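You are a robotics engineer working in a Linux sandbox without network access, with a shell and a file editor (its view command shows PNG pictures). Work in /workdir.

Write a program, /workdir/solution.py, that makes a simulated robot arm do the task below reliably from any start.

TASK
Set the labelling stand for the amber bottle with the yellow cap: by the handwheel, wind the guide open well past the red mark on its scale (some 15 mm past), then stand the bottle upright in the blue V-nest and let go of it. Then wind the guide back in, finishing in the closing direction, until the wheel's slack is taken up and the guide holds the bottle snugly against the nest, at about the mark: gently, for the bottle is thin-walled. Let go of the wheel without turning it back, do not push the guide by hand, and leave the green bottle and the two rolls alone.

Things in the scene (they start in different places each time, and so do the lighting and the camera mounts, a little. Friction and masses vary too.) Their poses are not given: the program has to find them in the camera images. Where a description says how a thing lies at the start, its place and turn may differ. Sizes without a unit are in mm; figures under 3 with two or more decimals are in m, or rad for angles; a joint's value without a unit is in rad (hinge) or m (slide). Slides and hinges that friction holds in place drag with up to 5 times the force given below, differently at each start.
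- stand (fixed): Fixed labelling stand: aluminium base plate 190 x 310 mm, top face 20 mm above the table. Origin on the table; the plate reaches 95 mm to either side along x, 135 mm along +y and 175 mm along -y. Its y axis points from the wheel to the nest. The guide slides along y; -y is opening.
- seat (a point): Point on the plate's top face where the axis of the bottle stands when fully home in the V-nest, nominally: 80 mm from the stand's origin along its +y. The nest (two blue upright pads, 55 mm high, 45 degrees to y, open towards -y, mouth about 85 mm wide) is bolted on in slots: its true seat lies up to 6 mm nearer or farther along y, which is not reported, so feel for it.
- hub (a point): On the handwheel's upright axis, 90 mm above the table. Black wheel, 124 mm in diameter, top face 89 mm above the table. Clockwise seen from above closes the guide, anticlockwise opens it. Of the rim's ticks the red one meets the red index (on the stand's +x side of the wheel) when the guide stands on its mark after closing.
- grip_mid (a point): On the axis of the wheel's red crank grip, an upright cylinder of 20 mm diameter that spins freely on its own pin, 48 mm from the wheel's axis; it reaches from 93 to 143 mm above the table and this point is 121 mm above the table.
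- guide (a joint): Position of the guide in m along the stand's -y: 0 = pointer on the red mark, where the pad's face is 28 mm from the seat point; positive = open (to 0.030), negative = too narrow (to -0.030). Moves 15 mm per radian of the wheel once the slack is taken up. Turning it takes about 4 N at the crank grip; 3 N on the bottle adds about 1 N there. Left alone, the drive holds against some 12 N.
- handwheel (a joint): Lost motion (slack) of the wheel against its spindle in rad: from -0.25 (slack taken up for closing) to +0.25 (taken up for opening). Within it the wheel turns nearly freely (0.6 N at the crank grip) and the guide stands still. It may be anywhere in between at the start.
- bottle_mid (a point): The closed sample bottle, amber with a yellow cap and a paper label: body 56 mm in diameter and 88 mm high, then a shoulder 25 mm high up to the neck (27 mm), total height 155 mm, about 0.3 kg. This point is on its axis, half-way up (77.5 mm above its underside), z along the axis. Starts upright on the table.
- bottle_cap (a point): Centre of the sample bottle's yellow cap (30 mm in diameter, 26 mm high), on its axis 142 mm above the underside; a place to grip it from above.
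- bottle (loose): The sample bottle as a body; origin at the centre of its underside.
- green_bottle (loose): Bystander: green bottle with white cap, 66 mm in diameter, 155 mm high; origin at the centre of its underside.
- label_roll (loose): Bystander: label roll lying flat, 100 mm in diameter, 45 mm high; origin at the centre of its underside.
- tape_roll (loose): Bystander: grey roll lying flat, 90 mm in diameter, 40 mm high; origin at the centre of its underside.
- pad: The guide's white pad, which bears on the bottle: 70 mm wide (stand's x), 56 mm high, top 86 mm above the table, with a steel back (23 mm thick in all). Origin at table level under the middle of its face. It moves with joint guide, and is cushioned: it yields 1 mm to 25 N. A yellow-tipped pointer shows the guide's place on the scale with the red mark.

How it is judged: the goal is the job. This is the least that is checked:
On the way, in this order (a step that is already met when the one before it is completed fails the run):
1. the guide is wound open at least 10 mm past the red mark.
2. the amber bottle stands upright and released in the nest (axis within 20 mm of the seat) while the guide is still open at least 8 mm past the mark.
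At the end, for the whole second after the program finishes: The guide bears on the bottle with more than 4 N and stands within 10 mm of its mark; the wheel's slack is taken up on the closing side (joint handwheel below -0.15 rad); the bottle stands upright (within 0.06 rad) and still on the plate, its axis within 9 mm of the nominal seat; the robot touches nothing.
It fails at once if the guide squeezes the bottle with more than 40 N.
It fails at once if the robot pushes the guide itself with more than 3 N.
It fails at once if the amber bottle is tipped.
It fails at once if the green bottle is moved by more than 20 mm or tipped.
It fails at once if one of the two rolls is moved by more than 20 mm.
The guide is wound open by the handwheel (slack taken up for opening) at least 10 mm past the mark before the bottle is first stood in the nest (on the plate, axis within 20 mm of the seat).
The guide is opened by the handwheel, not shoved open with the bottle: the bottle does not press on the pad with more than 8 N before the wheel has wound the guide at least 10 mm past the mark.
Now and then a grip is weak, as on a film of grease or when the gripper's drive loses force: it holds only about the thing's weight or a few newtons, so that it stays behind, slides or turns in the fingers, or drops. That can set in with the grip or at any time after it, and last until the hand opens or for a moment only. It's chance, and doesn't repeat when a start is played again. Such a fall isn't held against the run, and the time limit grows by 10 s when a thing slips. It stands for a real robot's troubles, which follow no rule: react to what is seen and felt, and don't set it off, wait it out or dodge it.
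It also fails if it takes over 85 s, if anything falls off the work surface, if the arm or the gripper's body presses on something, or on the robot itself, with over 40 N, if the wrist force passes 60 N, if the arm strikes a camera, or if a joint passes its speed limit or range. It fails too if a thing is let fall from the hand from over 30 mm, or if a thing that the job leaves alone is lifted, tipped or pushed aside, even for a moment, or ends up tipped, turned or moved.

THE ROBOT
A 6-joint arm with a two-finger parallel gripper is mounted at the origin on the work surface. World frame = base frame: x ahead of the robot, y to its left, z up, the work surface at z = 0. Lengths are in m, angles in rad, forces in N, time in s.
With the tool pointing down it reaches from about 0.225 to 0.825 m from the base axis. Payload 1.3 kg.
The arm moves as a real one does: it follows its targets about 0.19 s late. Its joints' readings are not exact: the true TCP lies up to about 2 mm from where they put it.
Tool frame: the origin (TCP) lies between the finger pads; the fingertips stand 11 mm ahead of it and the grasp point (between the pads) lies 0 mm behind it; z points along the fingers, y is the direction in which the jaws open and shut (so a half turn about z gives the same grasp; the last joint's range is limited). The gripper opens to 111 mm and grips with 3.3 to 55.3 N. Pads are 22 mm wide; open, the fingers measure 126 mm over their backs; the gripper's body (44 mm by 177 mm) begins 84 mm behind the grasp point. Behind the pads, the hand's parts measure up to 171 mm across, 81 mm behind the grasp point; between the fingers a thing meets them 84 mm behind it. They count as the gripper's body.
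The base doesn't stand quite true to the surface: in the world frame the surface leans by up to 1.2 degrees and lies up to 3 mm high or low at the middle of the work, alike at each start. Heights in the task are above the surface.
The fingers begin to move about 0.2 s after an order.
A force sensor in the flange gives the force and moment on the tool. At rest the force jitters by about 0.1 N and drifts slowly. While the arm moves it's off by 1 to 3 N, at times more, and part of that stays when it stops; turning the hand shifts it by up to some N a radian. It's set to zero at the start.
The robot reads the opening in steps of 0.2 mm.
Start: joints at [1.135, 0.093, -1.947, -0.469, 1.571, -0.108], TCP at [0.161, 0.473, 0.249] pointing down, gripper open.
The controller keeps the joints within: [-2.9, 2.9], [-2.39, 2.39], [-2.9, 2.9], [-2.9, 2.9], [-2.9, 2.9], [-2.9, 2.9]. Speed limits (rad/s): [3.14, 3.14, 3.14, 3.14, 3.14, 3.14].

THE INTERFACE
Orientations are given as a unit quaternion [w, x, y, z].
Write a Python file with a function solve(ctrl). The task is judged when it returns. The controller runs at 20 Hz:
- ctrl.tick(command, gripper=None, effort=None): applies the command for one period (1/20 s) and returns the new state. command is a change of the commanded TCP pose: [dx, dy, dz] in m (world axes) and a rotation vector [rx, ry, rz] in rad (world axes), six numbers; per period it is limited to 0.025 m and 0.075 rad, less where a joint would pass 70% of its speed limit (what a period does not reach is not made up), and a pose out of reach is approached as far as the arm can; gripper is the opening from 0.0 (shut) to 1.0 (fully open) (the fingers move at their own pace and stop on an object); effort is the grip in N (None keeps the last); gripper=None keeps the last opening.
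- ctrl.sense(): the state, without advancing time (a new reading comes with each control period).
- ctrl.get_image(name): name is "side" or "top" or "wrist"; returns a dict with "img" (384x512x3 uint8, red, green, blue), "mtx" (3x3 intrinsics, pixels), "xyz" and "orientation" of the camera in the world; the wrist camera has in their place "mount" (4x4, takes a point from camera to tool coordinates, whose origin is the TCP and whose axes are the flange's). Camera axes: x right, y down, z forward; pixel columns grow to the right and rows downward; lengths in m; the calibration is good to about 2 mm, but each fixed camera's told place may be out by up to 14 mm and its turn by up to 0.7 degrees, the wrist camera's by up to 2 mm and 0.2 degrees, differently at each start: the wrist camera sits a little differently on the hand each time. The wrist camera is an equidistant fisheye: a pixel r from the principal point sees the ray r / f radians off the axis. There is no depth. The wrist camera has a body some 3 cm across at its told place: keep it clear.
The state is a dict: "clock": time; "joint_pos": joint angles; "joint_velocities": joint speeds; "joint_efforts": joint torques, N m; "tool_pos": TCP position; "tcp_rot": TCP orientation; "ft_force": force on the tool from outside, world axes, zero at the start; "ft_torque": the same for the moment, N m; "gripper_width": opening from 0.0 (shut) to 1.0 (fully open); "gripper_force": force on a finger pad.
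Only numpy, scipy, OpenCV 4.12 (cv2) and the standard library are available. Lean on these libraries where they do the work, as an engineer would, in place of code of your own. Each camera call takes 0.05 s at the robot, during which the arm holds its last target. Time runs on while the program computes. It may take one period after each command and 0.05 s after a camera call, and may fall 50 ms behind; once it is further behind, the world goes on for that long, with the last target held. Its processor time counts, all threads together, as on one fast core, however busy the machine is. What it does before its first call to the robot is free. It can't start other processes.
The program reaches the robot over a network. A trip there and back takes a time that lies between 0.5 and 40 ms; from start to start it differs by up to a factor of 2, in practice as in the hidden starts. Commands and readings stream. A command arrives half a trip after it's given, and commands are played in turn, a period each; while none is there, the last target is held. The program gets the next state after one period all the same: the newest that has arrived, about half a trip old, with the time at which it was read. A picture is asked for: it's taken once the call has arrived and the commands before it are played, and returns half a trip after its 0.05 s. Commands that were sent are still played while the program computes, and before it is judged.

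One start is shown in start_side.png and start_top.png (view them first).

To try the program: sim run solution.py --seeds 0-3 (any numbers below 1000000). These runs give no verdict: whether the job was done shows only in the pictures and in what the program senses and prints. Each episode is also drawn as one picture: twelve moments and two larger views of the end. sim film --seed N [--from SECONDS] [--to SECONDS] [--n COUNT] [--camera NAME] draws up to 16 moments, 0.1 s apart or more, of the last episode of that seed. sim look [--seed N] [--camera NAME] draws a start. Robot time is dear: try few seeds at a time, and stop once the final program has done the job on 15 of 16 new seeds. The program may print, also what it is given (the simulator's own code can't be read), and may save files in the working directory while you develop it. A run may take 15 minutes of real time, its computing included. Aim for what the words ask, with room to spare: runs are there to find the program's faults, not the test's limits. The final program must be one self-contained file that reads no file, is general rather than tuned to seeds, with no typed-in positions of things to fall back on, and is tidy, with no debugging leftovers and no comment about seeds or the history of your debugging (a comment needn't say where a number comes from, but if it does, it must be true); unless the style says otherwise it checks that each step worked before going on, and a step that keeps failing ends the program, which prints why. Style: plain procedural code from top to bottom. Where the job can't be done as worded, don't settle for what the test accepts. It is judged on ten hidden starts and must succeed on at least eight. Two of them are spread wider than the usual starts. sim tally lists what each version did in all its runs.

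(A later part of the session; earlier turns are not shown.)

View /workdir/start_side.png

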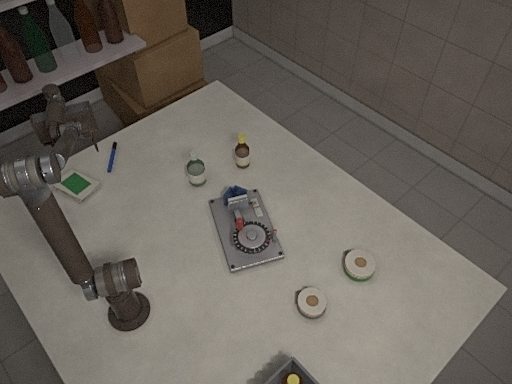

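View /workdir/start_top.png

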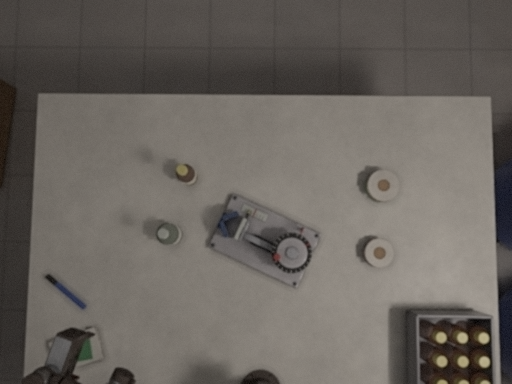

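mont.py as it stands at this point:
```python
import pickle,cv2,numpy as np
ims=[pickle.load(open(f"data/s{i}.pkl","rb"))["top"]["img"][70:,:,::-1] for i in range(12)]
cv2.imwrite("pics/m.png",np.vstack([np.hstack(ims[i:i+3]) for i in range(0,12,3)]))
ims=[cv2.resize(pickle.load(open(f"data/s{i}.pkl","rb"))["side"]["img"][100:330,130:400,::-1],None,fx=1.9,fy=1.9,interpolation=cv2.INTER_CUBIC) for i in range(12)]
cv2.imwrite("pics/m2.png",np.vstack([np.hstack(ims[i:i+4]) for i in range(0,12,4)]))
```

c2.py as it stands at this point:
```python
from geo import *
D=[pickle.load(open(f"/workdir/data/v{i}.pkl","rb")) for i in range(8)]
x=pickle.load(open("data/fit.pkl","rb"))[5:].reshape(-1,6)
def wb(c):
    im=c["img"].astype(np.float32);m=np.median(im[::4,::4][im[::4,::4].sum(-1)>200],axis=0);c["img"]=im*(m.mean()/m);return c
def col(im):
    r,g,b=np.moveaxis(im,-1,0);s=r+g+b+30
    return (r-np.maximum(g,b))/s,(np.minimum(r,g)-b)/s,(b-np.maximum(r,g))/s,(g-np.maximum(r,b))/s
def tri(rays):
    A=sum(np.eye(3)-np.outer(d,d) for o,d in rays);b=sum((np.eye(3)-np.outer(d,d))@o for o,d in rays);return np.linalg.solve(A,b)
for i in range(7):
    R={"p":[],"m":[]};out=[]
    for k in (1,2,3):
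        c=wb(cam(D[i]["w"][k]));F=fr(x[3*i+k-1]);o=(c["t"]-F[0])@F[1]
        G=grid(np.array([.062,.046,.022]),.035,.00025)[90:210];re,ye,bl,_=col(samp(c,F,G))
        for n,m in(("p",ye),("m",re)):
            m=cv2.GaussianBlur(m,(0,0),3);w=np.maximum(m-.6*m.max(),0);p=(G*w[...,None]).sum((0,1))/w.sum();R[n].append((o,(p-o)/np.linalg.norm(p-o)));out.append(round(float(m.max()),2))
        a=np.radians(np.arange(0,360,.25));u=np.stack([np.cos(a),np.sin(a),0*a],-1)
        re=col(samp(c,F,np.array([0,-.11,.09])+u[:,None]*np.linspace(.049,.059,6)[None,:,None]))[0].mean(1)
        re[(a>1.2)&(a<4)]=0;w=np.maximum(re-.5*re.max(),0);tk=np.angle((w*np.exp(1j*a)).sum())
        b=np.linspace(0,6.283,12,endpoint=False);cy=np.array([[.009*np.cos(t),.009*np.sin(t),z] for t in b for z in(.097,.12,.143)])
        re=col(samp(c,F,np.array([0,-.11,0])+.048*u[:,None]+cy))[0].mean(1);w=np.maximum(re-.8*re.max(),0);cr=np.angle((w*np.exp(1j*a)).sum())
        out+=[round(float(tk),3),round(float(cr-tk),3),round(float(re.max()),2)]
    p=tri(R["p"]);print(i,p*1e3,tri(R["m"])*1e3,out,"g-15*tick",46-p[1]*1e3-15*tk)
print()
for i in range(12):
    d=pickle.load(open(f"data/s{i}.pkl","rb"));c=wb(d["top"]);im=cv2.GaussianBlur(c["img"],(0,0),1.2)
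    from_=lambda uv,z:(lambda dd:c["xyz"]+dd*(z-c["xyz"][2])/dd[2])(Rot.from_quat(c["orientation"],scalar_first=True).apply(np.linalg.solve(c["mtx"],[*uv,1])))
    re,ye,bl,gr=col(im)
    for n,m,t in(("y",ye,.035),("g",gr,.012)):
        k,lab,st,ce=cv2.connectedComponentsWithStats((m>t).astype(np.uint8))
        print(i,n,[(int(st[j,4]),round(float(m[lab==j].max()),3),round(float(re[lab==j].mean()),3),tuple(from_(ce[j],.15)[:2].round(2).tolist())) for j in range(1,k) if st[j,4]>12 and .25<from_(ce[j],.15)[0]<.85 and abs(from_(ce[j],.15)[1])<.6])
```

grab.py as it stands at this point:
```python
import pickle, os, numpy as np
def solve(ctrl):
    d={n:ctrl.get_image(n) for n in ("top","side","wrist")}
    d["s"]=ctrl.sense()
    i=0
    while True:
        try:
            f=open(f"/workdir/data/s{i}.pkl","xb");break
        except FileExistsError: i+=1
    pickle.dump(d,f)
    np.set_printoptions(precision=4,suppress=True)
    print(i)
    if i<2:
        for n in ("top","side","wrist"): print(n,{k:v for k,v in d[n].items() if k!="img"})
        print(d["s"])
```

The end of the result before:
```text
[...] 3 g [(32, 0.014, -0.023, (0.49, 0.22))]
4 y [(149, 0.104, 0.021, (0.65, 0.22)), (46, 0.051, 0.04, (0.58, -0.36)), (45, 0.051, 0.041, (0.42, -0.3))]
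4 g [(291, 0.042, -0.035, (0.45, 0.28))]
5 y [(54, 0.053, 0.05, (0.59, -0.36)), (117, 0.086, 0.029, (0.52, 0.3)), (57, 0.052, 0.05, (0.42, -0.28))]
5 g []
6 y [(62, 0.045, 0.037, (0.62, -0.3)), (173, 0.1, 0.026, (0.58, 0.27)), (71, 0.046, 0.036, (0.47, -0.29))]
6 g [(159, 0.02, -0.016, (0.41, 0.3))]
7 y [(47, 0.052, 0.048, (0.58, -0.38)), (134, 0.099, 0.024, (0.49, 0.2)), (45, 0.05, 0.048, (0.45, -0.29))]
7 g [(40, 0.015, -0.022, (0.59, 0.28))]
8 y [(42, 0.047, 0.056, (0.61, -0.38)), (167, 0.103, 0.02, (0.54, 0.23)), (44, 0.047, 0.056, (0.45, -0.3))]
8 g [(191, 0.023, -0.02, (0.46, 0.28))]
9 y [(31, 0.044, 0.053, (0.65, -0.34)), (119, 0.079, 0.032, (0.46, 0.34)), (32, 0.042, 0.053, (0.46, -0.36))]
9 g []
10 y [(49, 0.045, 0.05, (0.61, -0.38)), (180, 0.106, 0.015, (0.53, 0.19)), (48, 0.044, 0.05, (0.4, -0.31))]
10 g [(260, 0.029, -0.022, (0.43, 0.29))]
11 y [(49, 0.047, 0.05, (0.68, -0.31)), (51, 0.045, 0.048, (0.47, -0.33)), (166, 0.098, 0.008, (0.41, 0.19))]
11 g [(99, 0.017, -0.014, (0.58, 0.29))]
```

```bash
cd /workdir; cat > solution.py <<'E'
"""Set the labelling stand: wind the guide open, stand the amber bottle in the nest, wind it snug.

The top camera finds the stand and the bottle roughly, the wrist camera measures them. The hand
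keeps one orientation throughout (pointing down, jaws along the stand's y), because turning it
shifts the force reading. Units are m, rad, N and s.
"""
from types import SimpleNamespace

import cv2
import numpy as np
from scipy.optimize import least_squares
from scipy.spatial.transform import Rotation

PERIOD = 0.05
LAG = 0.2
FULL_OPENING = 0.111
TRIES = 4

# The stand, in its own frame.
PLATE_Z = 0.020
SCREWS = np.array([[x, y, 0.0225] for x in (-0.083, 0.083) for y in (0.123, -0.163)])
HUB = np.array([0.0, -0.110, 0.089])
RIM_INNER, RIM_OUTER = 0.046, 0.062
CRANK_RADIUS = 0.048
CRANK_WIDTH = 0.020
CRANK_AT_MARK = 2.9        # the crank's angle from +x when the red tick meets the index
LEAD = 0.015               # guide travel per radian of the wheel
SLACK = 0.5
MARK = np.array([0.066, 0.046, 0.0235])
POINTER = np.array([0.0615, 0.046, 0.033])
SEAT_Y = 0.080
NEST_TOP = 0.075
NEST_BACK = 0.0537         # |x| + y on the outer faces of the nest's pads, counted from the seat

# The bottle.
CAP_Z = 0.142
CAP_WIDTH = 0.030
BOTTLE_HEIGHT = 0.155

# How the job is done.
OPEN_TO = 0.017
CRANK_GRIP_Z = 0.124
CAP_GRIP_Z = 0.137
TRAVEL_Z = 0.215
SNUG_RISE = 4.0            # rise of the force at the crank that means about 13 N on the bottle


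class Failure(Exception):
    """A step of the job could not be done."""


# ---------------------------------------------------------------- frames and cameras

def make_frame(origin, yaw, lean=(0.0, 0.0)):
    rot = Rotation.from_rotvec([*lean, 0.0]) * Rotation.from_euler("z", yaw)
    return SimpleNamespace(origin=np.array(origin, float), yaw=yaw, axes=rot.as_matrix())


def to_world(frame, points):
    return frame.origin + np.asarray(points) @ frame.axes.T


def to_frame(frame, points):
    return (points - frame.origin) @ frame.axes


def radial(angle):
    return np.stack([np.cos(angle), np.sin(angle), np.zeros_like(angle)], -1)


def matrix(quaternion):
    return Rotation.from_quat(quaternion, scalar_first=True).as_matrix()


def take_picture(arm, name):
    """A white-balanced picture together with the camera's pose in the world."""
    shot = arm.ctrl.get_image(name)
    arm.state = arm.ctrl.sense()
    if name == "wrist":
        tool, mount = matrix(arm.state["tcp_rot"]), shot["mount"]
        axes, place = tool @ mount[:3, :3], arm.state["tool_pos"] + tool @ mount[:3, 3]
    else:
        axes, place = matrix(shot["orientation"]), shot["xyz"]
    pixels = shot["img"][::6, ::6].reshape(-1, 3)
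    brightness = pixels.sum(1)
    grey = np.median(pixels[brightness >= np.median(brightness)], axis=0)
    image = shot["img"].astype(np.float32) * (grey.mean() / grey).astype(np.float32)
    return SimpleNamespace(image=image, axes=axes, place=place, focal=shot["mtx"][0, 0],
                           centre=shot["mtx"][:2, 2], fisheye=name == "wrist")


def project(view, frame, points):
    ray = (to_world(frame, points) - view.place) @ view.axes
    off_axis = np.hypot(ray[..., 0], ray[..., 1]) + 1e-12
    scale = np.arctan2(off_axis, ray[..., 2]) / off_axis if view.fisheye else 1 / ray[..., 2]
    return view.centre + view.focal * ray[..., :2] * scale[..., None]


def along_ray(view, frame, points, height):
    """Where the camera's rays through the world points meet a height in the frame."""
    eye = to_frame(frame, view.place)
    ray = to_frame(frame, points) - eye
    return eye + ray * (height - eye[2]) / ray[..., 2:]


def sample(view, frame, points):
    """The colours seen at a 2-D array of points in the frame."""
    pixels = project(view, frame, points).astype(np.float32)
    return cv2.remap(view.image, pixels, None, cv2.INTER_LINEAR, borderMode=cv2.BORDER_REPLICATE)


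def grid(centre, half_x, half_y, pitch):
    xs, ys = (np.arange(-round(h / pitch), round(h / pitch) + 1) * pitch for h in (half_x, half_y))
    return np.stack(np.broadcast_arrays(xs[:, None], ys, 0.0), -1) + centre


def tint(colours, name):
    """How strongly the colours lean to red, yellow or blue, whatever their brightness."""
    r, g, b = np.moveaxis(colours, -1, 0)
    if name == "red":
        excess = r - np.maximum(g, b)
    elif name == "yellow":
        excess = np.minimum(r, g) - b
    else:
        excess = b - np.maximum(r, g)
    return excess / (r + g + b + 30)


def peak_centre(points, values, level):
    """Centroid of the points whose values pass a share of the highest."""
    weights = np.maximum(values - level * values.max(), 0).ravel()
    return weights @ points.reshape(weights.size, -1) / max(weights.sum(), 1e-12)


# ---------------------------------------------------------------- seeing the stand

def find_dark_ring(view, frame, centre, reach, pitch, inner, outer):
    """Best place near centre for a dark ring (or disc) on a light ground, and its score."""
    size = round((outer + 0.003) / pitch) * pitch
    places = grid(centre, reach, reach, pitch)
    grey = sample(view, frame, grid(centre, reach + size, reach + size, pitch)).mean(-1)
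    radius = np.linalg.norm(grid(0.0, size, size, pitch), axis=-1)
    template = ((radius < inner) | (radius > outer)).astype(np.float32)
    scores = cv2.matchTemplate(np.log(grey + 10), template, cv2.TM_CCOEFF_NORMED)
    best = np.unravel_index(scores.argmax(), scores.shape)
    return places[best], scores[best]


def rough_stand(view, frame, centre, reach, pitch):
    """The stand's frame from the wheel's black rim and the direction of the blue nest."""
    hub, score = find_dark_ring(view, frame, centre, reach, pitch, RIM_INNER, RIM_OUTER)
    yaws = np.radians(np.arange(0.0, 360.0))
    side = np.linspace(-0.04, 0.04, 17)
    ahead = SEAT_Y + NEST_BACK - 0.010 - np.abs(side) - HUB[1]
    pads = (hub + [0, 0, NEST_TOP - HUB[2]] + radial(yaws)[:, None] * side[:, None]
            + radial(yaws + np.pi / 2)[:, None] * ahead[:, None])
    blue = tint(sample(view, frame, pads), "blue").mean(1)
    if score < 0.3 or blue.max() < 0.015:
        return None
    turn = np.arctan2(*peak_centre(radial(yaws), blue, 0.5)[1::-1])
    origin = hub * [1, 1, 0] - HUB[1] * radial(turn + np.pi / 2)
    return make_frame(to_world(frame, origin), frame.yaw + turn)


def fit_stand(view, guess):
    """The stand's frame, lean included, from the plate's screws and the rim's inner edge."""
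    rough = rough_stand(view, guess, HUB, 0.05, 0.001)
    if rough is None:
        return None
    spokes = HUB + radial(np.radians(np.arange(0.0, 360.0, 5.0)))[:, None] * np.arange(
        RIM_INNER - 0.006, RIM_INNER + 0.008, 0.0002)[:, None]
    fall = -np.gradient(cv2.GaussianBlur(sample(view, rough, spokes).mean(-1), (13, 1), 2.5), axis=1)
    clear = fall.max(1) > 0.7 * np.median(fall.max(1))
    rim = to_world(rough, spokes[np.arange(len(spokes)), fall.argmax(1)][clear])
    found = [find_dark_ring(view, rough, screw, 0.014, 0.0004, -1.0, 0.006) for screw in SCREWS]
    seen = np.array([score > 0.65 for _, score in found])
    screws = to_world(rough, np.array([place for place, _ in found])[seen])
    if seen.sum() < 3:
        return None

    def errors(p):
        frame = make_frame(p[:3], p[3], p[4:])
        on_rim = np.linalg.norm(along_ray(view, frame, rim, HUB[2]) - HUB, axis=1) - RIM_INNER
        on_plate = (along_ray(view, frame, screws, SCREWS[0, 2]) - SCREWS[seen])[:, :2]
        return 1000 * np.r_[on_plate.ravel(), 0.5 * on_rim, 0.01 * p[4:]]

    fit = least_squares(errors, np.r_[rough.origin, rough.yaw, 0, 0], loss="soft_l1", f_scale=0.5,
                        x_scale=[1, 1, 1, 10, 10, 10], max_nfev=15)
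    if np.abs(fit.fun[:2 * seen.sum()]).max() > 1.5 or np.abs(fit.x[4:]).max() > 0.04:
        return None
    return make_frame(fit.x[:3], fit.x[3], fit.x[4:])


def see_crank(view, stand):
    """The crank's angle from the stand's +x, within half a turn of its angle at the mark."""
    angles = CRANK_AT_MARK + np.radians(np.arange(-180.0, 180.0, 0.5))
    around = 0.009 * radial(np.radians(np.arange(0.0, 360.0, 30.0)))
    grip = np.vstack([around + [0, HUB[1], z] for z in (0.097, 0.120, 0.143)])
    red = tint(sample(view, stand, CRANK_RADIUS * radial(angles)[:, None] + grip), "red").mean(1)
    if red.max() < 0.04:
        return None
    return peak_centre(angles, red * (np.abs(angles - angles[red.argmax()]) < 0.4), 0.8)[0]


def see_guide(view, stand):
    """How far the pointer stands past the red mark, positive when open."""
    places = []
    for centre, reach, colour in ((POINTER, 0.035, "yellow"), (MARK, 0.008, "red")):
        points = grid(centre, 0.009, reach, 0.0004)
        strength = cv2.GaussianBlur(tint(sample(view, stand, points), colour), (0, 0), 2)
        if strength.max() < 0.04:
            return None
        places.append(peak_centre(points, strength, 0.6)[1])
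    return places[1] - places[0]


def see_seat(view, stand):
    """The true seat as a guide position, from the outer top edges of the nest's pads."""
    shifts = np.arange(-0.011, 0.011, 0.0002)
    edge = np.array([[x * sign, SEAT_Y + NEST_BACK - x, NEST_TOP]
                     for sign in (-1, 1) for x in np.linspace(0.028, 0.040, 13)])
    blue = tint(sample(view, stand, edge[:, None] - shifts[:, None] * [0, 1, 0]), "blue").mean(0)
    inside = np.percentile(blue, 90)
    if inside < 0.03 or blue[0] > inside / 2:
        return None
    return shifts[np.argmax(blue > inside / 2)]


# ---------------------------------------------------------------- seeing the bottle

def find_caps(view, stand, centre, reach, pitch):
    """Yellow patches of about the cap's size near centre and at its height, nearest first."""
    points = grid(centre, reach, reach, pitch)
    colours = cv2.GaussianBlur(sample(view, stand, points), (0, 0), 1.0)
    yellow = tint(colours, "yellow")
    mask = (yellow > 0.05) & (yellow > tint(colours, "red") + 0.015)
    _, _, stats, middles = cv2.connectedComponentsWithStats(mask.astype(np.uint8))
    caps = [points[0, 0] + [row * pitch, column * pitch, 0]
            for area, (column, row) in zip(stats[1:, cv2.CC_STAT_AREA], middles[1:])
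            if 0.35 < area * pitch ** 2 / (np.pi * CAP_WIDTH ** 2 / 4) < 2.5]
    return sorted(caps, key=lambda cap: np.linalg.norm(cap - centre))


# ---------------------------------------------------------------- moving the arm

def step(arm, target=None, turn=(0.0, 0.0, 0.0), **grip):
    """One control period towards a world position."""
    shift = np.zeros(3) if target is None else target - arm.target
    arm.target = arm.target + shift
    arm.state = arm.ctrl.tick(np.r_[shift, turn], **grip)
    return arm.state


def hold(arm, seconds):
    return [step(arm) for _ in range(round(seconds / PERIOD))]


def mean_of(states, key):
    return np.mean([state[key] for state in states], axis=0)


def settle(arm):
    """Wait until the arm has stopped ringing."""
    recent = hold(arm, 0.4)
    while len(recent) < 30 and np.ptp([s["tool_pos"] for s in recent[-5:]], axis=0).max() > 0.0005:
        recent.append(step(arm))
    return recent[-5:]


def smooth_ramp(seconds):
    t = np.linspace(0, 1, max(2, int(np.ceil(seconds / PERIOD))) + 1)[1:]
    return t ** 3 * (10 - 15 * t + 6 * t ** 2)


def path_to(arm, target, speed):
    distance = np.linalg.norm(target - arm.target)
    seconds = max(1.875 * distance / speed, np.sqrt(distance / 0.12))
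    return arm.target + smooth_ramp(seconds)[:, None] * (target - arm.target)


def move(arm, stand, point, speed=0.35):
    for target in path_to(arm, to_world(stand, point), speed):
        step(arm, target)


def move_and_align(arm, stand, point):
    """Move while turning the hand square to the stand, then tie the targets to the readings."""
    wanted = stand.axes @ np.diag([1.0, -1.0, -1.0])
    turn = Rotation.from_matrix(wanted @ matrix(arm.state["tcp_rot"]).T).as_rotvec()
    start, shift = arm.target, to_world(stand, point) - arm.target
    distance = np.linalg.norm(shift)
    ramp = smooth_ramp(max(0.6, 4.5 * distance, np.sqrt(distance / 0.12), 1.5 * np.linalg.norm(turn)))
    for share, part in zip(ramp, np.diff(ramp, prepend=0.0)):
        step(arm, start + share * shift, part * turn)
    arm.target = mean_of(settle(arm), "tool_pos")


def rise(arm, stand, height=TRAVEL_Z):
    here = to_frame(stand, arm.target)
    move(arm, stand, [here[0], here[1], max(height, here[2])])


def width(arm):
    return arm.state["gripper_width"] * FULL_OPENING


def set_fingers(arm, opening, effort=None):
    """Order an opening and wait until the fingers stand still."""
    step(arm, gripper=opening / FULL_OPENING, effort=effort)
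    widths = [state["gripper_width"] for state in hold(arm, 0.4)]
    while len(widths) < 40 and np.ptp(widths[-4:]) > 0.004:
        widths.append(step(arm)["gripper_width"])


def reach_down(arm, stand, point):
    """Lower the open hand round a thing. Returns the force at rest there, or None on a knock."""
    zero = mean_of(settle(arm), "ft_force")
    for target in path_to(arm, to_world(stand, point), 0.12):
        if np.linalg.norm(step(arm, target)["ft_force"] - zero) > 10:
            return None
    return mean_of(settle(arm), "ft_force")


# ---------------------------------------------------------------- the wheel

def survey(arm, stand):
    """Look at the stand from above: its frame, and how the crank, guide and nest stand."""
    for aside in (0.0, 0.02, -0.02, 0.04):
        move_and_align(arm, stand, [-0.07 + aside / 2, -0.025 - aside, TRAVEL_Z + abs(aside)])
        view = take_picture(arm, "wrist")
        fitted = fit_stand(view, stand)
        if fitted is not None:
            stand = fitted
            seen = SimpleNamespace(stand=stand, crank=see_crank(view, stand),
                                   guide=see_guide(view, stand), seat=see_seat(view, stand))
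            if None not in (seen.crank, seen.guide, seen.seat):
                print("survey", stand.origin.round(4), round(stand.yaw, 3), stand.axes[:, 2].round(3), round(seen.crank, 3), round(seen.guide, 4), round(seen.seat, 4), arm.state["clock"])
                return seen
    raise Failure("the wrist camera cannot make out the stand")


def crank_point(angle, height=CRANK_GRIP_Z):
    return np.array([0.0, HUB[1], height]) + CRANK_RADIUS * radial(angle)


def take_crank(arm, stand, angle):
    """Grip the crank from above. Returns the state of the hold, or None if it was missed."""
    step(arm, gripper=0.050 / FULL_OPENING)
    move(arm, stand, crank_point(angle, 0.175))
    zero = reach_down(arm, stand, crank_point(angle))
    if zero is None:
        return None
    set_fingers(arm, 0.0, effort=40.0)
    print("crank width", width(arm), arm.state["ft_force"] - zero, arm.state["clock"])
    if abs(width(arm) - CRANK_WIDTH) > 0.004:
        return None
    return SimpleNamespace(angle=angle, give=np.zeros(3), zero=zero, width=width(arm), push=0.0)


def crank_step(arm, stand, grip, turn):
    """Turn the crank for one period, giving way to forces across its path. False on a slip."""
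    grip.angle += turn
    state = step(arm, to_world(stand, crank_point(grip.angle) + grip.give))
    force = (state["ft_force"] - grip.zero) @ stand.axes
    spoke = (to_frame(stand, state["tool_pos"]) - grip.give - HUB) * [1, 1, 0]
    forward = np.cross([0, 0, 1], spoke / np.linalg.norm(spoke))
    grip.push = force @ forward
    grip.give += 1.5e-5 * (force - grip.push * forward)
    arm.note = (grip.angle, grip.push, *force, *grip.give)
    return abs(width(arm) - grip.width) < 0.003 and np.linalg.norm(force) < 42


def crank_by(arm, stand, grip, turn):
    ramp = smooth_ramp(max(1.0, 2.0 * abs(turn)))
    return all(crank_step(arm, stand, grip, part * turn)
               for part in np.r_[np.diff(ramp, prepend=0.0), np.zeros(8)])


def let_go(arm, stand, opening):
    set_fingers(arm, opening)
    rise(arm, stand)


def wind_open(arm, seen):
    for _ in range(TRIES):
        stand = seen.stand
        grip = take_crank(arm, stand, seen.crank)
        if grip is not None:
            crank_by(arm, stand, grip, CRANK_AT_MARK + SLACK + OPEN_TO / LEAD - seen.crank)
            print("in hand guide", see_guide(take_picture(arm, "wrist"), stand))
        let_go(arm, stand, 0.050)
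        seen = survey(arm, stand)
        if seen.guide > OPEN_TO - 0.003:
            return seen
        print("The guide is not open far enough yet.")
    raise Failure("the guide could not be wound open")


def wind_snug(arm, seen):
    stand = seen.stand
    grip = take_crank(arm, stand, seen.crank)
    crank_by(arm, stand, grip, CRANK_AT_MARK + (seen.seat + 0.006) / LEAD - seen.crank)
    guide = see_guide(take_picture(arm, "wrist"), stand)
    print("guide", guide, arm.state["clock"])
    pushes = []
    touch = grip.angle - (guide - seen.seat) / LEAD
    while grip.angle > touch - 0.25:
        far = grip.angle > touch + 0.1
        crank_step(arm, stand, grip, -(0.1 if far else 0.05) * PERIOD)
        pushes.append(grip.push)
        if far:
            drag = np.median(pushes[-25:])
        elif np.mean(pushes[-3:]) > drag + SNUG_RISE:
            break
    print("drag", drag, "past touch", (touch - grip.angle) * LEAD, arm.state["clock"])
    for _ in range(15):
        crank_step(arm, stand, grip, 0.0)
    print("guide", see_guide(take_picture(arm, "wrist"), stand), grip.push)
    let_go(arm, stand, 0.050)
    survey(arm, stand)


# ---------------------------------------------------------------- the bottle

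def locate_bottle(arm, stand, rough):
    move(arm, stand, [rough[0] - 0.08, rough[1], TRAVEL_Z + 0.015])
    settle(arm)
    caps = find_caps(take_picture(arm, "wrist"), stand, rough, 0.06, 0.0006)
    return caps[0] if caps else None


def place_bottle(arm, seen, rough):
    stand = seen.stand
    cap = locate_bottle(arm, stand, rough)
    print("cap", rough, cap)
    step(arm, gripper=0.060 / FULL_OPENING)
    move(arm, stand, [cap[0], cap[1], 0.19])
    zero = reach_down(arm, stand, [cap[0], cap[1], CAP_GRIP_Z])
    print(find_caps(take_picture(arm, "wrist"), stand, cap, 0.04, 0.0006), to_frame(stand, arm.state["tool_pos"]))
    set_fingers(arm, 0.0, effort=30.0)
    print("cap width", width(arm), arm.state["ft_force"] - zero, arm.state["clock"])
    print(find_caps(take_picture(arm, "wrist"), stand, cap, 0.04, 0.0006), to_frame(stand, arm.state["tool_pos"]))
    high = CAP_GRIP_Z + BOTTLE_HEIGHT + 0.02
    rise(arm, stand, high)
    y = SEAT_Y - (seen.seat + seen.guide) / 2
    move(arm, stand, [0, y, high], 0.25)
    move(arm, stand, [0, y, CAP_GRIP_Z + 0.1])
    settle(arm)
    here = to_frame(stand, arm.state["tool_pos"])
    print(find_caps(take_picture(arm, "wrist"), stand, here + [0, 0, CAP_Z - CAP_GRIP_Z], 0.04, 0.0006), here)
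    move(arm, stand, [0, y, CAP_GRIP_Z + PLATE_Z + 0.008], 0.12)
    y = SEAT_Y - seen.seat - 0.003
    move(arm, stand, [0, y, CAP_GRIP_Z + PLATE_Z + 0.006], 0.05)
    zero = mean_of(settle(arm), "ft_force")
    for z in np.arange(0.006, -0.008, -0.0003):
        if (step(arm, to_world(stand, [0, y, CAP_GRIP_Z + PLATE_Z + z]))["ft_force"] - zero)[2] > 3:
            break
    print("down", z, arm.state["clock"])
    hold(arm, 0.3)
    let_go(arm, stand, 0.060)
    seen = survey(arm, stand)
    print(find_caps(take_picture(arm, "wrist"), stand, np.array([0, y, CAP_Z + PLATE_Z]), 0.04, 0.0006), y)
    return seen


def solve(ctrl):
    state = ctrl.sense()
    arm = SimpleNamespace(ctrl=ctrl, state=state, target=np.array(state["tool_pos"]))
    ctrl.arm = arm
    try:
        top = take_picture(arm, "top")
        stand = rough_stand(top, make_frame([0, 0, 0], 0.0), [0.5, 0, HUB[2]], 0.42, 0.003)
        caps = find_caps(top, stand, np.array([0, SEAT_Y, CAP_Z]), 0.5, 0.003)
        cap = to_world(stand, caps[0])
        seen = survey(arm, stand)
        seen = wind_open(arm, seen)
        seen = place_bottle(arm, seen, to_frame(seen.stand, cap) * [1, 1, 0] + [0, 0, CAP_Z])
        wind_snug(arm, seen)
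    except Failure as reason:
        print("Stopped:", reason)
E
cat > mkdev.sh <<'E'
#!/bin/bash
# dev.py = solution.py plus a recorder
sed 's/^def solve(ctrl)/def solve0(ctrl)/' solution.py > dev.py
cat >> dev.py <<'P'

import pickle, sys, traceback
class Rec:
    def __init__(s,c): s.c=c; s.log=[]; s.img=[]; s.cum=np.zeros(3)
    def tick(s,cmd,**k):
        st=s.c.tick(cmd,**k); s.cum=s.cum+cmd[:3]
        f=sys._getframe(1); names=[]; note=None
        while f and f.f_code.co_name!="solve0":
            names.append(f.f_code.co_name)
            if f.f_code.co_name=="crank_step": g=f.f_locals["grip"]; note=(g.angle,g.push,*g.give)
            f=f.f_back
        s.log.append((st,s.cum,names,note)); return st
    def sense(s): return s.c.sense()
    def get_image(s,n):
        i=s.c.get_image(n); s.img.append((n,i,s.c.sense())); return i
def solve(ctrl):
    r=Rec(ctrl)
    try: solve0(r)
    except Exception: traceback.print_exc(file=sys.stdout)
    i=0
    while True:
        try: f=open(f"/workdir/data/r{i}.pkl","xb");break
        except FileExistsError: i+=1
    pickle.dump((r.log,r.img),f);print("rec",i)
P
E
chmod +x mkdev.sh; ./mkdev.sh
cat > t1.py <<'E'
import pickle,time,numpy as np,solution as S
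from types import SimpleNamespace as N
np.set_printoptions(precision=4,suppress=True)
def pic(shot,st,name): return S.take_picture(N(ctrl=N(get_image=lambda n:shot,sense=lambda:st)),name)
if __name__=="__main__":
  for i in range(12):
    d=pickle.load(open(f"data/s{i}.pkl","rb"));t=time.process_time();top=pic(d["top"],None,"top")
    st=S.rough_stand(top,S.make_frame([0,0,0],0.),[.5,0,.089],.42,.003)
    print(st.origin,round(st.yaw,3),S.find_caps(top,st,np.array([0,.08,.142]),.5,.003)[:2],time.process_time()-t)
  for i in range(8):
    d=pickle.load(open(f"data/v{i}.pkl","rb"));top=pic(d["top"],None,"top")
    st=S.rough_stand(top,S.make_frame([0,0,0],0.),[.5,0,.089],.42,.003);print("top",st.origin,round(st.yaw,3))
    cap=S.find_caps(top,st,np.array([0,.08,.142]),.5,.003)[0];print(cap,S.find_caps(pic(*d["w"][0],"wrist"),st,cap,.06,.0006))
    for k in (1,2,3):
        t=time.process_time();v=pic(*d["w"][k],"wrist");f=S.fit_stand(v,st)
        print("   ",f and (f.origin,round(f.yaw,3),f.axes[:2,2],np.array([S.see_crank(v,f),S.see_guide(v,f),S.see_seat(v,f)],float)),round(time.process_time()-t,3))
E
python3 t1.py
```

```text
[0.5716 0.1429 0.    ] 0.031 [array([-0.1983,  0.1934,  0.142 ])] 0.04397962
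[ 0.6244 -0.0405  0.    ] 0.096 [array([0.0073, 0.3394, 0.142 ]), array([-0.4577, -0.4126,  0.142 ])] 0.03365012199999984
[ 0.6096 -0.07    0.    ] 0.013 [array([-0.0527,  0.2756,  0.142 ])] 0.02995144000000005
[ 0.5872 -0.0694  0.    ] -0.393 [array([-0.1248,  0.3321,  0.142 ])] 0.0313504309999999
[0.5652 0.0367 0.    ] -0.157 [array([0.0568, 0.1968, 0.142 ])] 0.031217832000000056
[ 0.493  -0.0281  0.    ] 0.036 [array([0.0372, 0.3261, 0.142 ])] 0.03279936300000008
[ 0.5318 -0.0195  0.    ] 0.345 [array([0.1482, 0.257 , 0.142 ]), array([-0.4805, -0.3547,  0.142 ])] 0.030826165000000127
[ 0.6451 -0.0135  0.    ] -0.092 [array([-0.1723,  0.1952,  0.142 ])] 0.03095681100000003
[0.5036 0.0091 0.    ] 0.299 [array([0.104 , 0.1991, 0.142 ]), array([-0.4489, -0.409 ,  0.142 ])] 0.03213722099999994
[ 0.4759 -0.1111  0.    ] 0.306 [array([0.1238, 0.4333, 0.142 ]), array([-0.3706, -0.2888,  0.142 ])] 0.032107262999999886
[ 0.495  -0.0946  0.    ] -0.258 [array([-0.0431,  0.2904,  0.142 ])] 0.03110791199999996
[ 0.5103 -0.0558  0.    ] -0.121 [array([-0.1302,  0.2385,  0.142 ])] 0.03096676399999998
top [ 0.6096 -0.07    0.    ] 0.013
[-0.0527  0.2756  0.142 ] [array([-0.0523,  0.2835,  0.142 ])]
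    (array([ 0.6103, -0.0564, -0.0005]), np.float64(-0.005), array([ 0.0023, -0.0172]), array([ 1.9159, -0.0146, -0.0006])) 0.032
    (array([ 0.6102, -0.0566, -0.0008]), np.float64(-0.003), array([ 0.0008, -0.015 ]), array([ 1.9047, -0.0149, -0.0008])) 0.032
    (array([ 0.6101, -0.0579, -0.0001]), np.float64(-0.005), array([ 0.0048, -0.0111]), array([ 1.9535, -0.0143, -0.0006])) 0.035
top [ 0.5872 -0.0694  0.    ] -0.393
[-0.1248  0.3321  0.142 ] [array([-0.1324,  0.3266,  0.142 ])]
    (array([ 0.5831, -0.0696, -0.0005]), np.float64(-0.395), array([-0.0044, -0.0165]), array([ 2.1371, -0.0184, -0.0064])) 0.031
    (array([ 0.5833, -0.0678, -0.0007]), np.float64(-0.394), array([-0.0042, -0.0144]), array([ 2.1327, -0.0186, -0.0064])) 0.028
    (array([ 0.5836, -0.068 , -0.0003]), np.float64(-0.395), array([-0.005 , -0.0165]), array([ 2.1799, -0.0177, -0.0064])) 0.028
top [0.5716 0.1429 0.    ] 0.031
[-0.1983  0.1934  0.142 ] [array([-0.1914,  0.1769,  0.142 ])]
    (array([0.5815, 0.1285, 0.0026]), np.float64(0.023), array([-0.0028, -0.02  ]), array([ 1.6833, -0.0188, -0.0006])) 0.026
    (array([0.5816, 0.1283, 0.0024]), np.float64(0.022), array([-0.0039, -0.0152]), array([ 1.6869, -0.0187, -0.0006])) 0.029
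    (array([0.5818, 0.1265, 0.0019]), np.float64(0.022), array([-0.005, -0.012]), array([ 1.7988, -0.0188, -0.0014])) 0.026
top [ 0.6244 -0.0405  0.    ] 0.096
[0.0073 0.3394 0.142 ] [array([-0.0057,  0.3339,  0.142 ])]
    (array([ 0.615 , -0.0432, -0.0014]), np.float64(0.092), array([ 0.0037, -0.0095]), array([ 1.7431, -0.022 , -0.0044])) 0.027
    (array([ 0.615 , -0.0419, -0.0012]), np.float64(0.093), array([ 0.0042, -0.0091]), array([ 1.7382, -0.0209, -0.0044])) 0.027
    (array([ 0.6154, -0.0408, -0.001 ]), np.float64(0.094), array([ 0.0048, -0.0127]), array([ 1.8421, -0.0213, -0.0042])) 0.025
top [ 0.493  -0.0281  0.    ] 0.036
[0.0372 0.3261 0.142 ] [array([0.0359, 0.3261, 0.142 ])]
    (array([ 0.4959, -0.0269, -0.0016]), np.float64(0.049), array([-0.0023, -0.0184]), array([ 1.6809, -0.0241, -0.0002])) 0.026
    (array([ 0.4957, -0.0279, -0.0014]), np.float64(0.048), array([-0.0037, -0.0152]), array([ 1.6749, -0.0248, -0.0002])) 0.027
    (array([ 0.4958, -0.0281, -0.0018]), np.float64(0.048), array([-0.0019, -0.0131]), array([ 1.7893, -0.0243, -0.0008])) 0.027
top [0.5652 0.0367 0.    ] -0.157
[0.0568 0.1968 0.142 ] [array([0.0651, 0.1952, 0.142 ])]
    (array([ 0.5743,  0.0336, -0.0008]), np.float64(-0.157), array([-0.0031, -0.0186]), array([ 2.2611, -0.0144,  0.0002])) 0.03
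    (array([ 0.5747,  0.0338, -0.001 ]), np.float64(-0.155), array([-0.0104, -0.0139]), array([ 2.2665, -0.0143,  0.0002])) 0.027
    (array([ 0.5742,  0.0333, -0.0007]), np.float64(-0.157), array([ 0.0009, -0.018 ]), array([ 2.2975, -0.0141,  0.0004])) 0.028
top [ 0.6451 -0.0135  0.    ] -0.092
[-0.1723  0.1952  0.142 ] [array([-0.1721,  0.1979,  0.142 ])]
    (array([ 0.6459, -0.0105,  0.0003]), np.float64(-0.112), array([ 0.004 , -0.0165]), array([ 2.1632, -0.0146, -0.0058])) 0.029
    (array([ 0.6457, -0.0109, -0.0002]), np.float64(-0.11), array([ 0.006 , -0.0145]), array([ 2.1508, -0.0155, -0.0062])) 0.028
    (array([ 0.6459, -0.0096,  0.0006]), np.float64(-0.11), array([ 0.0087, -0.0169]), array([ 2.1762, -0.0138, -0.0054])) 0.027
top [ 0.5318 -0.0195  0.    ] 0.345
[0.1482 0.257  0.142 ] [array([0.1535, 0.2585, 0.142 ])]
    (array([ 0.5324, -0.0175,  0.001 ]), np.float64(0.326), array([ 0.0004, -0.0136]), array([ 1.864 , -0.0158, -0.0028])) 0.028
    (array([ 0.5331, -0.0145,  0.0014]), np.float64(0.327), array([-0.0016, -0.0186]), array([ 1.8588, -0.0165, -0.0028])) 0.028
    (array([ 0.5334, -0.0146,  0.0016]), np.float64(0.326), array([-0.0015, -0.0178]), array([ 1.9277, -0.0159, -0.0028])) 0.028
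```

```bash
cd /workdir; time sim run dev.py --seeds 0-1
cat > plot.py <<'E'
import pickle,sys,cv2,numpy as np
def plot(series,t,title,h=260,w=1500):
    im=np.full((h,w,3),255,np.uint8);A=np.array(series,float);lo,hi=np.nanmin(A),np.nanmax(A);pad=(hi-lo)*.05+1e-9;lo-=pad;hi+=pad
    X=lambda x:int(50+(x-t[0])/(t[-1]-t[0])*(w-60));Y=lambda y:int(h-15-(y-lo)/(hi-lo)*(h-25))
    st=10**np.floor(np.log10((hi-lo)/3));st*=1 if (hi-lo)/st<12 else 2 if (hi-lo)/st<24 else 5
    for y in np.arange(np.ceil(lo/st)*st,hi,st): cv2.line(im,(50,Y(y)),(w,Y(y)),(225,)*3);cv2.putText(im,f"{y:.4g}",(2,Y(y)),0,.4,(0,0,0))
    for x in np.arange(np.ceil(t[0]),t[-1],1 if t[-1]-t[0]<30 else 2): cv2.line(im,(X(x),0),(X(x),h-15),(225,)*3);cv2.putText(im,f"{x:g}",(X(x),h-3),0,.4,(0,0,0))
    for s,c in zip(A,[(0,0,220),(0,160,0),(220,0,0),(0,0,0),(200,0,200)]):
        for i in range(len(t)-1):
            if np.isfinite(s[i]+s[i+1]): cv2.line(im,(X(t[i]),Y(s[i])),(X(t[i+1]),Y(s[i+1])),c,1,cv2.LINE_AA)
    cv2.putText(im,title,(60,15),0,.5,(0,0,0));return im
if __name__=="__main__":
    log,img=pickle.load(open(f"data/r{sys.argv[1]}.pkl","rb"))
    if len(sys.argv)>2: log=[l for l in log if float(sys.argv[2])<l[0]["clock"]<float(sys.argv[3])]
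    t=np.array([l[0]["clock"] for l in log]);g=lambda k:np.array([l[0][k] for l in log])
    n=np.array([l[3] or (np.nan,)*5 for l in log]);e=(g("tool_pos")-np.array([l[1] for l in log]))*1e3;e=np.clip(e-np.median(e,0),-8,8)
    ims=[plot(g("ft_force").T,t,"F"),plot(e.T,t,"track err"),plot([g("gripper_width")*111,g("gripper_force")],t,"width, gforce"),plot([g("tool_pos")[:,2]*1e3],t,"z",160)]
    if np.isfinite(n).any(): ims+=[plot([n[:,1]],t,"push"),plot(list(n[:,2:].T*1e3)+[n[:,0]],t,"give, angle")]
    cv2.imwrite("pics/p.png",np.vstack(ims))
E
python3 plot.py 0
```

View /workdir/pics/p.png

```text
seed 0: ran (61.9 s, 0.05 s of it while the program computed)
  peaks (forces smoothed over 0.04 s; joint_speed as a share of its limit): {'wrist_N': 13.98, 'joint_speed': 0.32}
  printed:
    survey [ 0.5832 -0.0675 -0.0007] -0.395 [-0.002 -0.021  1.   ] 2.186 -0.0183 -0.0064 4.075
    crank width 0.019404022678185747 [ 0.21567239  0.13001463 -0.10256586] 8.425
    in hand guide 0.018327609278999228
    survey [ 0.5833 -0.0676 -0.0007] -0.395 [-0.003 -0.017  1.   ] 4.59 0.0186 -0.0064 16.9083
    cap [-0.12153984  0.33414515  0.142     ] [-0.12835069  0.32995275  0.142     ]
    [array([-0.13093002,  0.32957928,  0.142     ])] [-0.12806811  0.32990458  0.13711798]
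    cap width 0.029383234341252697 [ 0.07745238 -0.35730691  0.45233318] 23.7
    [array([-0.13086767,  0.32926678,  0.142     ])] [-0.12815051  0.32993891  0.13695333]
    [array([-0.00302066,  0.07384625,  0.24213332])] [-0.00025732  0.07444361  0.23713332]
    down -0.0032999999999999974 32.5917
    survey [ 0.5832 -0.0674 -0.0007] -0.395 [-0.003 -0.02   1.   ] 4.588 0.0195 -0.0066 39.125
    [array([0.00069988, 0.08659976, 0.162     ])] 0.08339999999999999
    crank width 0.019404022678185747 [0.00071838 0.12399195 0.01432113] 43.8167
    guide -0.00047947152688127687 47.8083
    drag 4.276187682606898 past touch -0.0006455284731188282 52.0083
    guide -0.006443326087794077 8.795050799867436
    Stopped: the wrist camera cannot make out the stand
    rec 1
seed 1: ran (42.18 s)
  peaks (forces smoothed over 0.04 s; joint_speed as a share of its limit): {'wrist_N': 19.71, 'joint_speed': 0.29}
  printed:
    survey [0.5814 0.1285 0.0022] 0.022 [-0.004 -0.017  1.   ] 1.688 -0.0188 -0.0008 3.5083
    crank width 0.019404022678185747 [ 0.17199255 -0.29284846  0.97693481] 7.1083
    in hand guide 0.018028997317644065
    survey [0.5815 0.1286 0.0024] 0.023 [-0.005 -0.02   1.   ] 4.529 0.0169 -0.0008 16.575
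    cap [-0.20849559  0.20917054  0.142     ] [-0.20095285  0.19338102  0.142     ]
    [array([-0.20505479,  0.19453813,  0.142     ])] [-0.20065196  0.19315636  0.13709994]
    cap width 0.029383234341252697 [-0.26844194 -0.20588089 -0.24155581] 23.65
    [array([-0.20522028,  0.1950255 ,  0.142     ])] [-0.20114819  0.19353615  0.13690276]
    [array([-0.00410309,  0.07370315,  0.24200638])] [-0.0002655   0.07234022  0.23700638]
    down -0.0035999999999999973 32.0167
    Stopped: the wrist camera cannot make out the stand
    rec 0
seed 0 drawn, picture: /workdir/pics/film_22_0.png
seed 1 drawn, picture: /workdir/pics/film_22_1.png
2 run

real	1m14.202s
user	0m0.027s
sys	0m0.015s
```

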